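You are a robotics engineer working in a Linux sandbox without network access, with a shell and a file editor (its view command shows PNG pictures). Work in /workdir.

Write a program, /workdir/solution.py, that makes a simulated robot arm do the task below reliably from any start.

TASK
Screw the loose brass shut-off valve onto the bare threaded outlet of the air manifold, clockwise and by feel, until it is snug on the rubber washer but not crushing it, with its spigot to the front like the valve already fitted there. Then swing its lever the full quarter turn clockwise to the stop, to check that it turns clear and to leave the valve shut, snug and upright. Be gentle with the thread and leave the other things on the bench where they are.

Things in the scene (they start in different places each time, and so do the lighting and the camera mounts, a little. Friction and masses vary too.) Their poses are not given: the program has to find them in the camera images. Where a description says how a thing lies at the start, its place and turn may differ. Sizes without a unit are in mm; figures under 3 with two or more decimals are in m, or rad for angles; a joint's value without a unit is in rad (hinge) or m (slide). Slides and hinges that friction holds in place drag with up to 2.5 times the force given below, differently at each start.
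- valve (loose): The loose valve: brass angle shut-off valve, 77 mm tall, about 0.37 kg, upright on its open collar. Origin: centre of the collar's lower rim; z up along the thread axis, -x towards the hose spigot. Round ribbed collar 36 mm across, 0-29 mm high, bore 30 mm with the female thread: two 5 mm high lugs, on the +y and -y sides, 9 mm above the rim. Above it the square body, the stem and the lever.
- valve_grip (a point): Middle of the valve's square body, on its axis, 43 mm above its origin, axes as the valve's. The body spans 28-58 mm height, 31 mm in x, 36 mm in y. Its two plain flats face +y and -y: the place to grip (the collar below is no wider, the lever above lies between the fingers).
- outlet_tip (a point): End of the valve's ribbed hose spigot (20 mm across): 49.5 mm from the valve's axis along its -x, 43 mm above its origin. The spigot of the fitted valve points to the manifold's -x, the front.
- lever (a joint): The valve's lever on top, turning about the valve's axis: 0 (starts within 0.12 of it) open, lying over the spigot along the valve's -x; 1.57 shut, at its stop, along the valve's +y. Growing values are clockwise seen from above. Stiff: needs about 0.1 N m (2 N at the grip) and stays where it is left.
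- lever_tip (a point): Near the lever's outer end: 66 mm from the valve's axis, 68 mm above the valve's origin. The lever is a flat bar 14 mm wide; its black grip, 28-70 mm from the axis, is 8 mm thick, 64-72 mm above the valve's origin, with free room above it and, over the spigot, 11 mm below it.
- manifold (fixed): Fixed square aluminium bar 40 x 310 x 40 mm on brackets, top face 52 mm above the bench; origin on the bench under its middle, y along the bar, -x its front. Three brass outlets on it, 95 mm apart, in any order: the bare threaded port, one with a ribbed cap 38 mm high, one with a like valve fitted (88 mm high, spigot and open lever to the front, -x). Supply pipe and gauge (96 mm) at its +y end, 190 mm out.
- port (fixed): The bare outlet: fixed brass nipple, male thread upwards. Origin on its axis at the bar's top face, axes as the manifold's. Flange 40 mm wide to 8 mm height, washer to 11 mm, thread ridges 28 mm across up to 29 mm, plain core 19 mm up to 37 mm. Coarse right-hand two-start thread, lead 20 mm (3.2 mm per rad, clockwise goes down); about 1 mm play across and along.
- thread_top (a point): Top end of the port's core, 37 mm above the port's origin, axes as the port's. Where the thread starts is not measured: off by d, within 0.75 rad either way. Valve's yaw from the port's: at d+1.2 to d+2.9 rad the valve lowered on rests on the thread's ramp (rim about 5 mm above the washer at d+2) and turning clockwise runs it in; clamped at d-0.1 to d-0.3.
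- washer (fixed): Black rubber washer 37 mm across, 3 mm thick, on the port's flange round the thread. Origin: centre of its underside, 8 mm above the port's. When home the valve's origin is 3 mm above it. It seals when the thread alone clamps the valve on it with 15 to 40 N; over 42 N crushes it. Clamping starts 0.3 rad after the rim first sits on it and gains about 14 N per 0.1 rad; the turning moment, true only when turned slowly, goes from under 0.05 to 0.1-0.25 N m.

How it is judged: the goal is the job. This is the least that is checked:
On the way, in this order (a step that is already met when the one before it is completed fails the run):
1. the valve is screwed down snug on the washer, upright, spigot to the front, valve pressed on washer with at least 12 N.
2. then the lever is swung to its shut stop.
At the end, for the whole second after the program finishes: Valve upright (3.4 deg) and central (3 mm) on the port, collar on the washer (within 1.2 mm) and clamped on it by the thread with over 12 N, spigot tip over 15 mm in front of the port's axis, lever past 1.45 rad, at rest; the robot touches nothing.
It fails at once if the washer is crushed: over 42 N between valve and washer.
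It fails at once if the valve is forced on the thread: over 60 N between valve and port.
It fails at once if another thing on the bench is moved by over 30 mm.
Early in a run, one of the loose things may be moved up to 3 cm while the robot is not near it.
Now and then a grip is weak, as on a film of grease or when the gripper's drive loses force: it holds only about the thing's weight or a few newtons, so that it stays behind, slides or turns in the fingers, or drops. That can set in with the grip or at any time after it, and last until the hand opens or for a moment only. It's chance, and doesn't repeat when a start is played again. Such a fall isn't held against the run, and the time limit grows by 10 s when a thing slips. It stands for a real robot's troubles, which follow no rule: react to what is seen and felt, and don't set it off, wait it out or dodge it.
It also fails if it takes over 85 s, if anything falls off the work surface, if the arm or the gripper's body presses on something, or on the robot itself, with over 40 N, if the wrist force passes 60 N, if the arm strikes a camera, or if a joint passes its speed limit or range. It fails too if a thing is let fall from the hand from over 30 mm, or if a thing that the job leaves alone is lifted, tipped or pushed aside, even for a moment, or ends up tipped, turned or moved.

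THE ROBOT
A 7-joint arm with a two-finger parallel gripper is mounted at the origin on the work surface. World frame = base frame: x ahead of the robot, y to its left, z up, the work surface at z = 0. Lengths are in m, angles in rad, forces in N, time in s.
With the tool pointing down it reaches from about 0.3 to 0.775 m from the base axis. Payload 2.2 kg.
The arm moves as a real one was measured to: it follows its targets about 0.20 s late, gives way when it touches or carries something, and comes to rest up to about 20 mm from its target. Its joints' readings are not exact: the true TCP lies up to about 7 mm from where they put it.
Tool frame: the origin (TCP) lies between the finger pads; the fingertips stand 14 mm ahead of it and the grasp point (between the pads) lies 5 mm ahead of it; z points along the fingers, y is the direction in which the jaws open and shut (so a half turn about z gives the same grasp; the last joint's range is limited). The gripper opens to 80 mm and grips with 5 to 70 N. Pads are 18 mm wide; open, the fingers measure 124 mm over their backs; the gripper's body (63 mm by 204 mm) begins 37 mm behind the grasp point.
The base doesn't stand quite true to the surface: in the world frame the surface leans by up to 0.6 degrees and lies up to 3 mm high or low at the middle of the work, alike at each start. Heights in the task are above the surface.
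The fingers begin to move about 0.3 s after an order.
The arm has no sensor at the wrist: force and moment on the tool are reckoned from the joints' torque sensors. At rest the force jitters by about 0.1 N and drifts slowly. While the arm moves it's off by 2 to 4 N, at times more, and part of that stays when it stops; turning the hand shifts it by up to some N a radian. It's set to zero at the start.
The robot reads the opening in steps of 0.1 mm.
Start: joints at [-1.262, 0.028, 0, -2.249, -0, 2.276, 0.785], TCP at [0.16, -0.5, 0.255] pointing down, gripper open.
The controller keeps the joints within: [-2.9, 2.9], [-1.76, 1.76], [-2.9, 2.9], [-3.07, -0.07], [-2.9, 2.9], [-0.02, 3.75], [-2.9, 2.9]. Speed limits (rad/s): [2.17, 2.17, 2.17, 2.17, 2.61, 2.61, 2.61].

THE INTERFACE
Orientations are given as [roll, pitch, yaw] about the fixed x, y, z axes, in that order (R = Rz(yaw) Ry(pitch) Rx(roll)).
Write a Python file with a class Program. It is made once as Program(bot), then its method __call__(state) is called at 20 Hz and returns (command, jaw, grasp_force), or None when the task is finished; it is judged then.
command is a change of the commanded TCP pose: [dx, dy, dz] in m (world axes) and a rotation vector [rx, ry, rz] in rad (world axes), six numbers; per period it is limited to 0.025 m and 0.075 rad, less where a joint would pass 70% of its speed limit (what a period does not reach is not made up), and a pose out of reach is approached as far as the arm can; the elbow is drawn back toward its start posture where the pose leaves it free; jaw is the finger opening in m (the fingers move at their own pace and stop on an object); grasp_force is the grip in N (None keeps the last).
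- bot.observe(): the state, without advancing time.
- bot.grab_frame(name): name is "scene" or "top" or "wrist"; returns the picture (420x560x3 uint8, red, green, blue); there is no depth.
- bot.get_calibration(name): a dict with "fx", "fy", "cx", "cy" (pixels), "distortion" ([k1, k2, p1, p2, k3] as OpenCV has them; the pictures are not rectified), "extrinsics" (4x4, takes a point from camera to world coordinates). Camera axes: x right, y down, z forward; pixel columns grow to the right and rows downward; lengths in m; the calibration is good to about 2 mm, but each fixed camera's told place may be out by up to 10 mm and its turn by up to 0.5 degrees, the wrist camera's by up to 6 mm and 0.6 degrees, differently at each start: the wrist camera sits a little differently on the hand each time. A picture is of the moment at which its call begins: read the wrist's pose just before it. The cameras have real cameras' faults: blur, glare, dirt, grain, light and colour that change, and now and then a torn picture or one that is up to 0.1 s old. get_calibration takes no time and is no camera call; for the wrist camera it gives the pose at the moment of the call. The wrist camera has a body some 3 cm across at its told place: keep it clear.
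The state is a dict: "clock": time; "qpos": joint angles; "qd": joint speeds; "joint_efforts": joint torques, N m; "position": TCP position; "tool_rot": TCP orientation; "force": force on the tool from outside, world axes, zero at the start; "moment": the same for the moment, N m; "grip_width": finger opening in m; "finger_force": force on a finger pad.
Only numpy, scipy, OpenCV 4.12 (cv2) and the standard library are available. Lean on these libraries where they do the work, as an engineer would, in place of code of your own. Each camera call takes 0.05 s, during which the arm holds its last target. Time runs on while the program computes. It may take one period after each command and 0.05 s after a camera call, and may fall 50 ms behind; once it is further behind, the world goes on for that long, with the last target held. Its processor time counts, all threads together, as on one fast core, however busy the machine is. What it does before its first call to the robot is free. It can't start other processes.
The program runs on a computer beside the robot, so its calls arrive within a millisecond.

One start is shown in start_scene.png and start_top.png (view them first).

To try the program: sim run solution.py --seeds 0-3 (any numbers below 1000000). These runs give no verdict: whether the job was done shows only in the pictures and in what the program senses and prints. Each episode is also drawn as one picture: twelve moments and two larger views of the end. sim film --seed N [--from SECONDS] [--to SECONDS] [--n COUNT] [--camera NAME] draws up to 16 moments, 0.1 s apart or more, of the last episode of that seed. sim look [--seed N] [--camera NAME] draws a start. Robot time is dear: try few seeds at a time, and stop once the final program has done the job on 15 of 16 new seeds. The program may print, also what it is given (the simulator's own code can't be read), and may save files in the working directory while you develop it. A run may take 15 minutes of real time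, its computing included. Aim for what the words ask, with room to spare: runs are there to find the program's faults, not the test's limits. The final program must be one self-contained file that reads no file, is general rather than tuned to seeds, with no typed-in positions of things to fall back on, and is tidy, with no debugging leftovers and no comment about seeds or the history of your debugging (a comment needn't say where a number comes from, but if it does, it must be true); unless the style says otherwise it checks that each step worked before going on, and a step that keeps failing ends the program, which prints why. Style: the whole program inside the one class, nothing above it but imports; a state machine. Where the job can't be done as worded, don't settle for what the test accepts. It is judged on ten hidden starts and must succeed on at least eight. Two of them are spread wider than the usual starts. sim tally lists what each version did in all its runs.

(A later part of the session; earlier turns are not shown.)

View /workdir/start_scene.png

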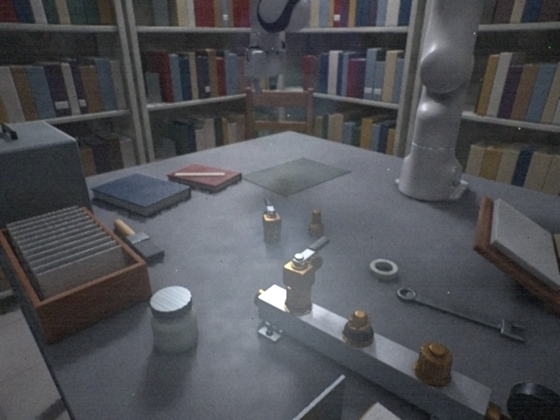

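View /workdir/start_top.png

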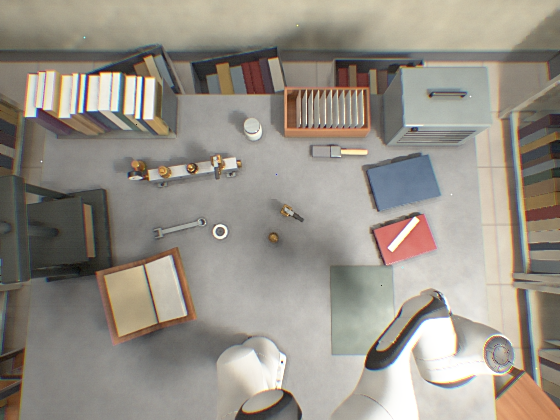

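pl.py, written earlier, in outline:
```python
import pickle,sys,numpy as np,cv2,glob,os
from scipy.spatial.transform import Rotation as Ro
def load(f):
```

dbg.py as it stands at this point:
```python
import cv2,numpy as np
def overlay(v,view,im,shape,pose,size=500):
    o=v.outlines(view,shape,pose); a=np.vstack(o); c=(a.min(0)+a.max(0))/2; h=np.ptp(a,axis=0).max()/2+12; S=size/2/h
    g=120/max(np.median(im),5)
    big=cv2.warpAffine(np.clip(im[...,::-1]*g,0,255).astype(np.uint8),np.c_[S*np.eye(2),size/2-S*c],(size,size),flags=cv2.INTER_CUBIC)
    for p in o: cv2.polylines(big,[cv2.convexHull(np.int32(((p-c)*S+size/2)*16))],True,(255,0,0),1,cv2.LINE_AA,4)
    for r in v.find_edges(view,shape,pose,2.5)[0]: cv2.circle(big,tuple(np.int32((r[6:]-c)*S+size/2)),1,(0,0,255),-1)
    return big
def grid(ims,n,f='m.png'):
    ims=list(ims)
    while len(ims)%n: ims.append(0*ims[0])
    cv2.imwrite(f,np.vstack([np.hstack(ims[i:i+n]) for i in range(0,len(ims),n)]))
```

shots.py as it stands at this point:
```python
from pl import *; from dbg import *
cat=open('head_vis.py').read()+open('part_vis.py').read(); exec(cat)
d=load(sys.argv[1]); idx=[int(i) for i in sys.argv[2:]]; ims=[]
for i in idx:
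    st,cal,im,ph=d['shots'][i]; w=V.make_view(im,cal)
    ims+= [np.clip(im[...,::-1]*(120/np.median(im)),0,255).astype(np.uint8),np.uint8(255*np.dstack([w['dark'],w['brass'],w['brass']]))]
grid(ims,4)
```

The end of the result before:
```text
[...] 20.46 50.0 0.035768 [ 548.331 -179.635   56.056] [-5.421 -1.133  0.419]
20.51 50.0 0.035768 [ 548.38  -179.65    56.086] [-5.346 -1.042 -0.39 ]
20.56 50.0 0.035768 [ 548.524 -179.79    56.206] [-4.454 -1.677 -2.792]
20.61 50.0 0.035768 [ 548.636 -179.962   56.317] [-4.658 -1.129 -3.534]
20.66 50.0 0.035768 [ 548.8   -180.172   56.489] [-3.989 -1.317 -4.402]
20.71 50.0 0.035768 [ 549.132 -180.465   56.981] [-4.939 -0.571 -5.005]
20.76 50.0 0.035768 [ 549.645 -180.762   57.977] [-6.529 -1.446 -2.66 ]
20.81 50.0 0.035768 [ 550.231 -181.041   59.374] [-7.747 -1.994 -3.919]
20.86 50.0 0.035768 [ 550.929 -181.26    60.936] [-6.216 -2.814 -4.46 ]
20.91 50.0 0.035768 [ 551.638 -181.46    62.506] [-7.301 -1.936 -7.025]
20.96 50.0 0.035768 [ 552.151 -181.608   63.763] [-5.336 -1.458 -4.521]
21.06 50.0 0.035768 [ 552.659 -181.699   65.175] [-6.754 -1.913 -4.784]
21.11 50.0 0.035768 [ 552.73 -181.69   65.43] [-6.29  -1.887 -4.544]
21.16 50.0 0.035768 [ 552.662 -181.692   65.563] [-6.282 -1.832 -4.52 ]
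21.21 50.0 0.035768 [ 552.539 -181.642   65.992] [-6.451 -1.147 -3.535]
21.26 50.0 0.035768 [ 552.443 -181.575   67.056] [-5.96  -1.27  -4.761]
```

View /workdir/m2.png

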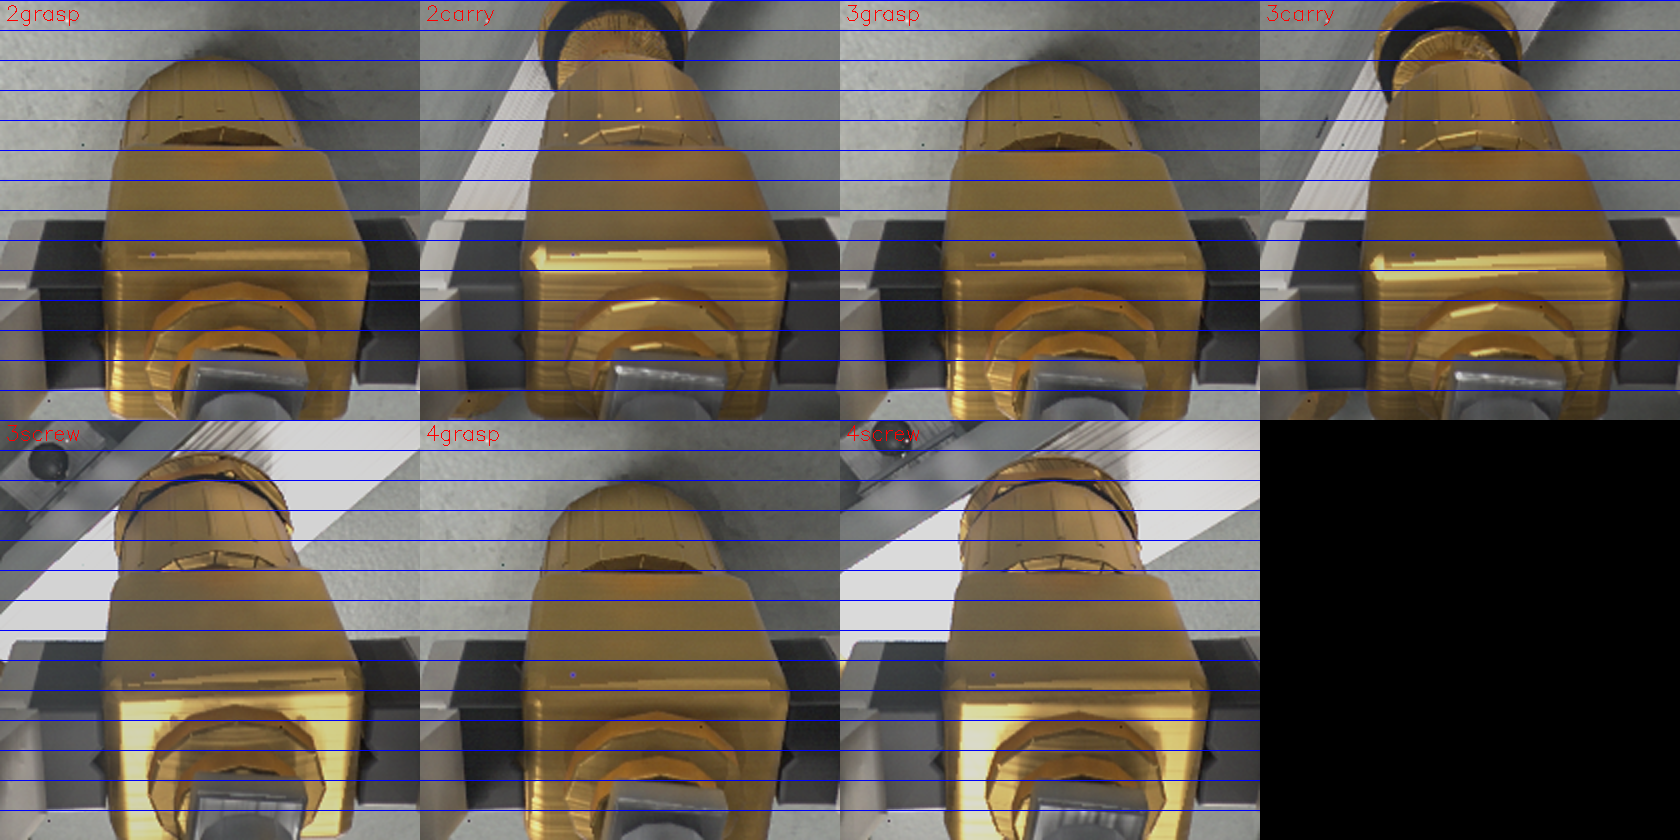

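```bash
cd /workdir; python3 pl.py data/r8_24663.pkl 41.5 52; cat > fits.py <<'E'
from pl import *; from dbg import *
exec(open('head_vis.py').read()+open('part_vis.py').read())
ims=[]
for f in sys.argv[2:]:
    d=load(f); v=V()
    for ids,shape,pose,share,mount,p0,m0,a,k in d['fits']:
        st,cal,im,ph=d['shots'][ids[-1]]
        if ph in sys.argv[1].split(','):
            v.mount=mount; o=overlay(v,v.make_view(im,cal),im,shape,pose,480); cv2.putText(o,'%s %.2f'%(ph,share),(5,20),0,.6,(0,255,255)); ims.append(o)
grid(ims,4,'m2.png')
E
python3 fits.py measure_port,measure_valve,inspect,swing data/r8_24663.pkl
```

View /workdir/m.png

View /workdir/m2.png

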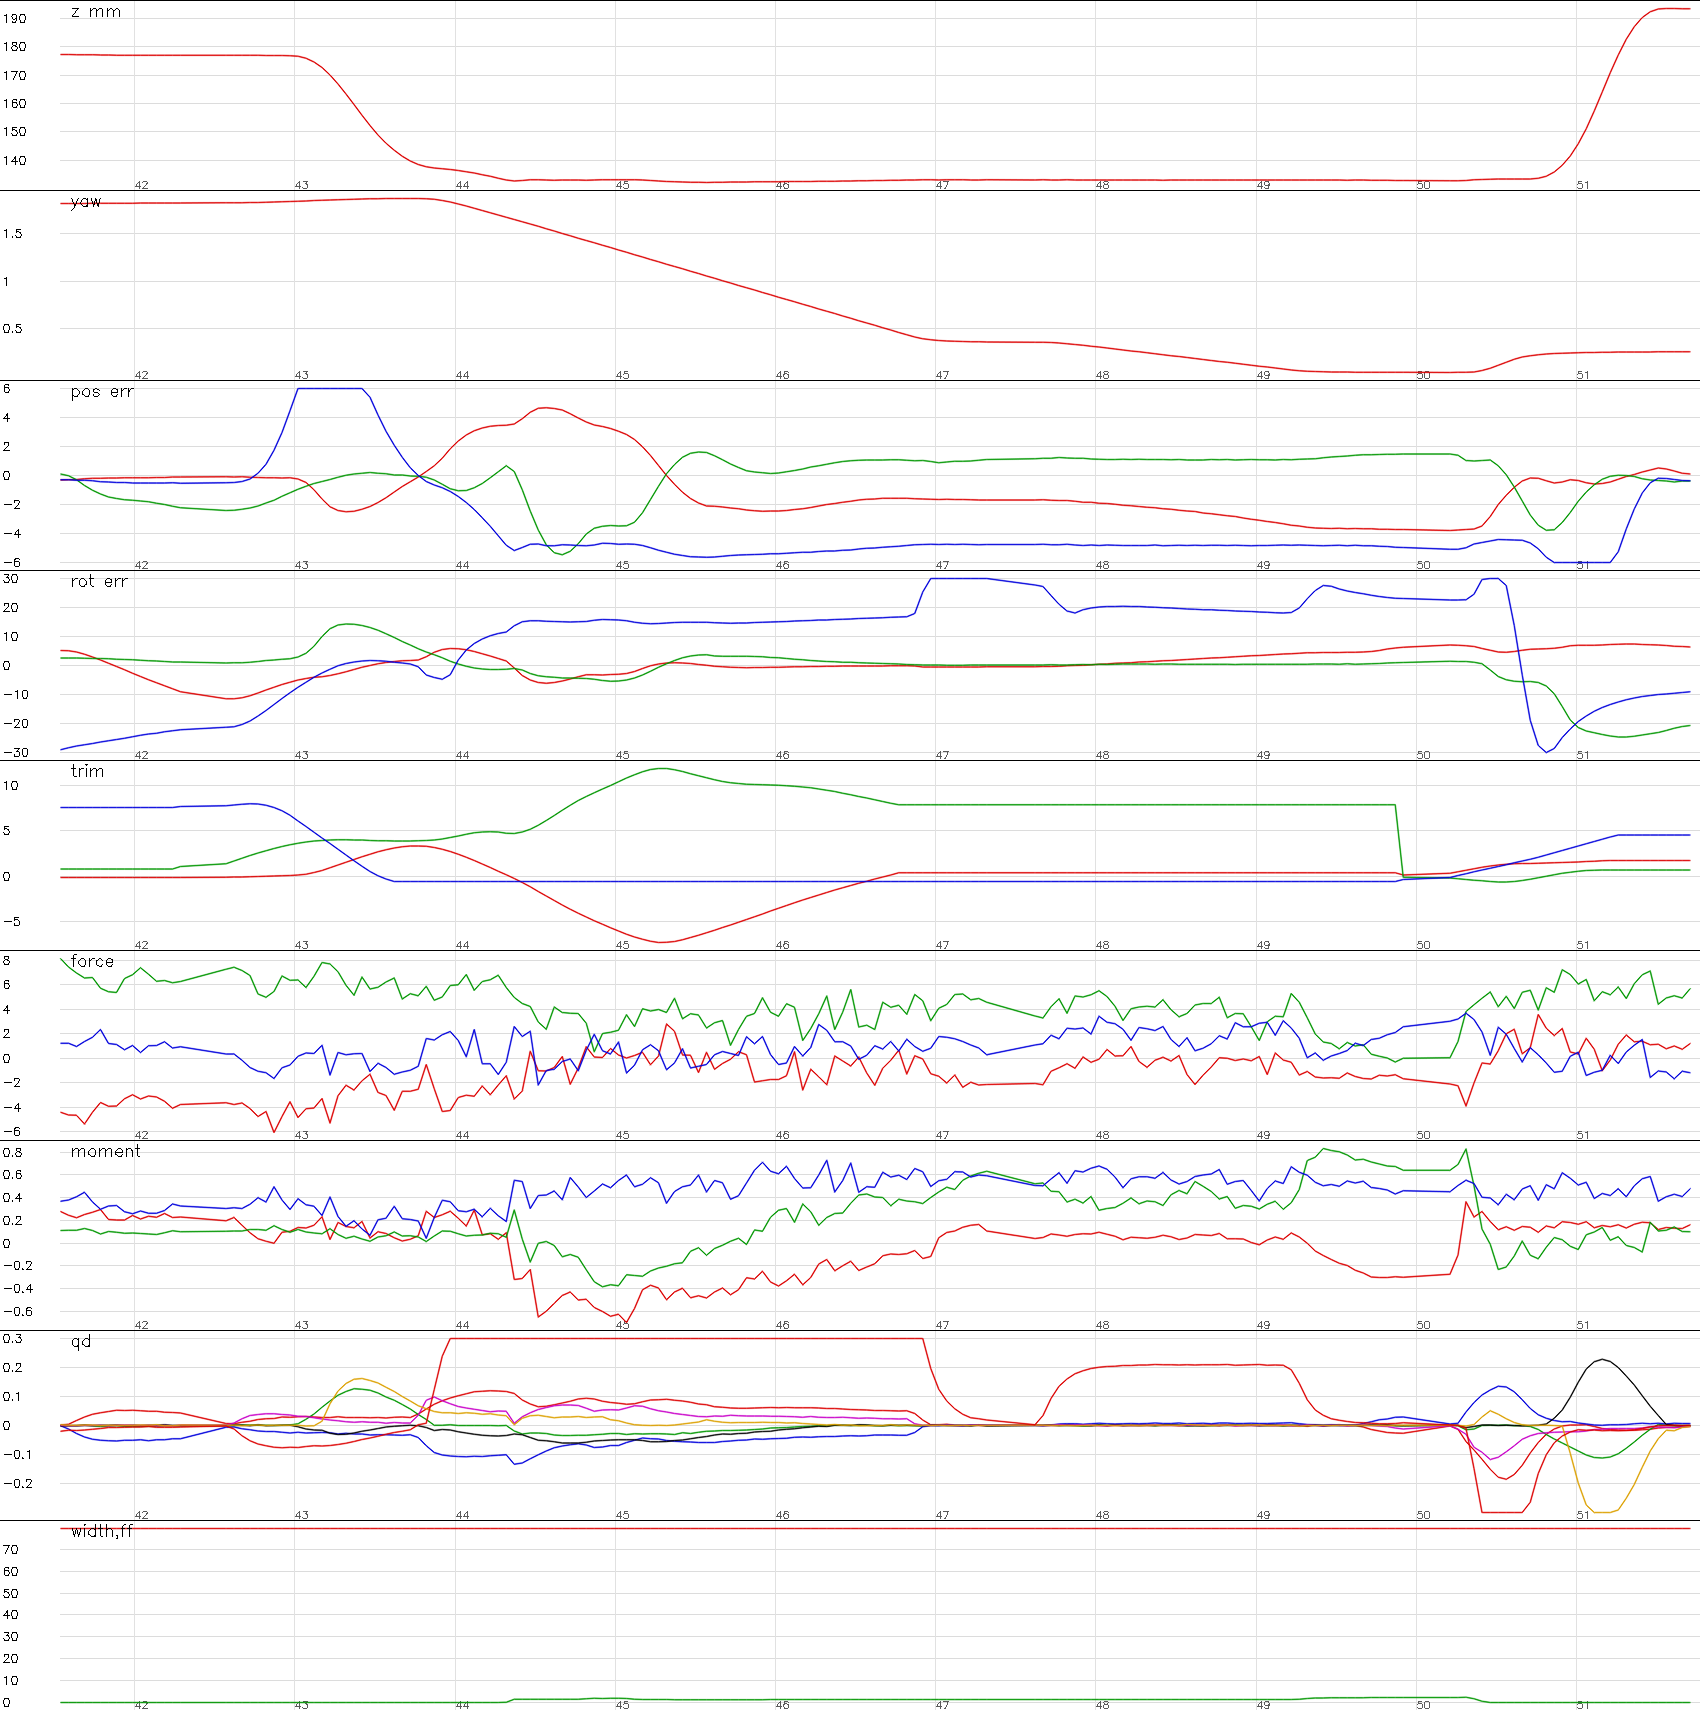

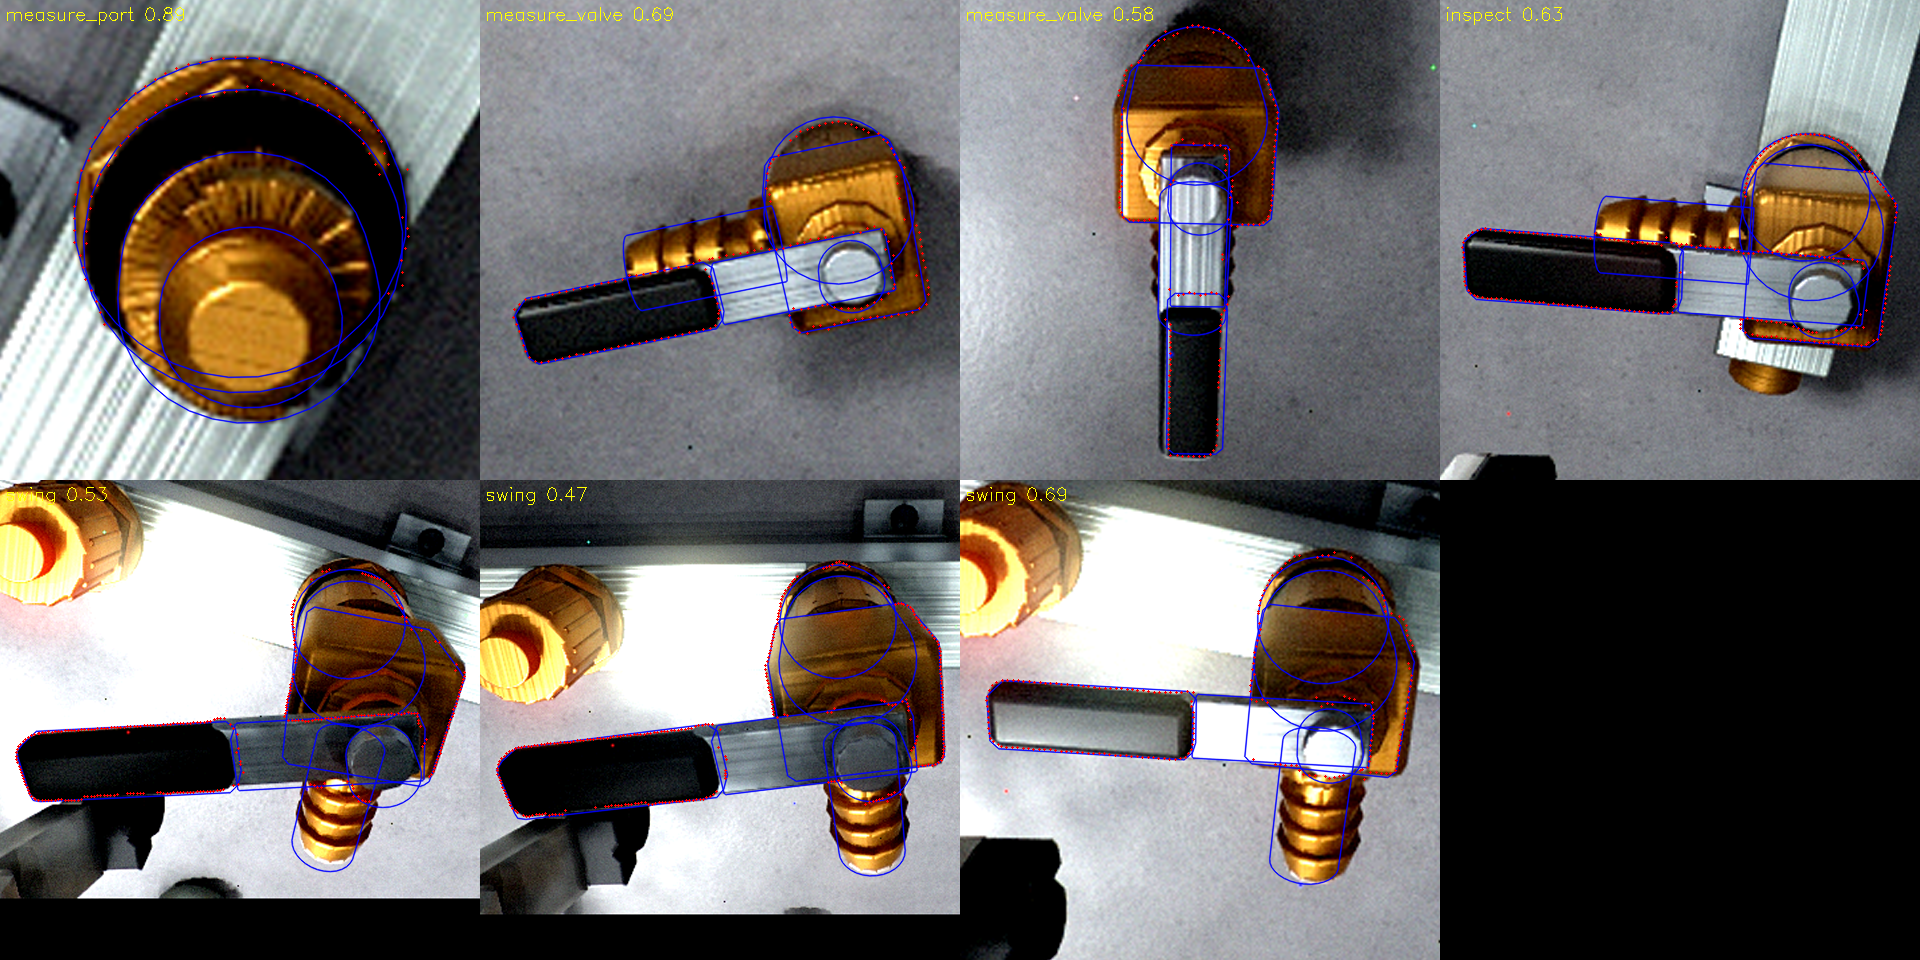

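```bash
cd /workdir; python3 - <<'E'
from pl import *
for f,a,b in(('data/r8_24663.pkl',44,50.5),('4',63.5,70.5)):
    d=load(f); m=(d['t']>a)&(d['t']<b)
    print(' '.join('%.2f:%.2f'%(d['yaw'][i],d['finger_force'][i]) for i in np.flatnonzero(m)[::2]))
E
```

```text
1.82:0.00 1.78:0.00 1.73:0.00 1.68:0.01 1.63:1.39 1.58:1.39 1.53:1.41 1.48:1.40 1.43:1.64 1.38:1.83 1.33:1.95 1.28:1.44 1.23:1.30 1.18:1.27 1.13:1.23 1.08:1.21 1.03:1.21 0.98:1.23 0.93:1.25 0.88:1.26 0.83:1.27 0.78:1.28 0.73:1.29 0.68:1.30 0.63:1.30 0.58:1.31 0.53:1.31 0.49:1.31 0.44:1.31 0.39:1.27 0.37:1.33 0.37:1.33 0.36:1.36 0.36:1.34 0.36:1.33 0.35:1.33 0.33:1.33 0.31:1.33 0.29:1.32 0.27:1.32 0.25:1.32 0.23:1.32 0.21:1.31 0.19:1.31 0.17:1.31 0.15:1.31 0.13:1.31 0.11:1.31 0.09:1.31 0.07:1.31 0.05:1.43 0.05:1.97 0.04:2.11 0.04:2.15 0.04:2.17 0.04:2.19 0.04:2.21 0.04:2.20 0.04:2.35 0.06:0.54
1.22:0.00 1.18:0.00 1.14:0.00 1.10:0.00 1.06:0.00 1.02:0.89 0.98:2.79 0.94:3.27 0.90:3.27 0.86:3.26 0.83:3.22 0.79:3.19 0.75:3.16 0.71:3.13 0.67:3.10 0.63:3.08 0.58:3.05 0.54:3.02 0.50:3.00 0.46:2.98 0.42:2.95 0.38:2.93 0.34:2.90 0.30:2.88 0.26:2.86 0.22:2.84 0.18:2.82 0.14:2.80 0.10:2.78 0.06:2.76 0.02:2.74 -0.02:2.72 -0.06:2.71 -0.09:2.65 -0.10:2.64 -0.11:2.64 -0.11:2.63 -0.12:2.63 -0.12:2.63 -0.12:2.63 -0.14:2.64 -0.15:2.63 -0.16:2.62 -0.18:2.60 -0.19:2.58 -0.21:2.57 -0.22:2.57 -0.24:2.57 -0.25:2.57 -0.27:2.57 -0.28:2.57 -0.30:2.58 -0.31:2.58 -0.33:2.59 -0.34:2.59 -0.36:2.60 -0.37:2.60 -0.39:2.60 -0.40:2.61 -0.42:2.60 -0.43:2.57 -0.43:2.57 -0.43:2.57 -0.44:2.55 -0.43:2.21 -0.41:1.19 -0.34:0.46
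```

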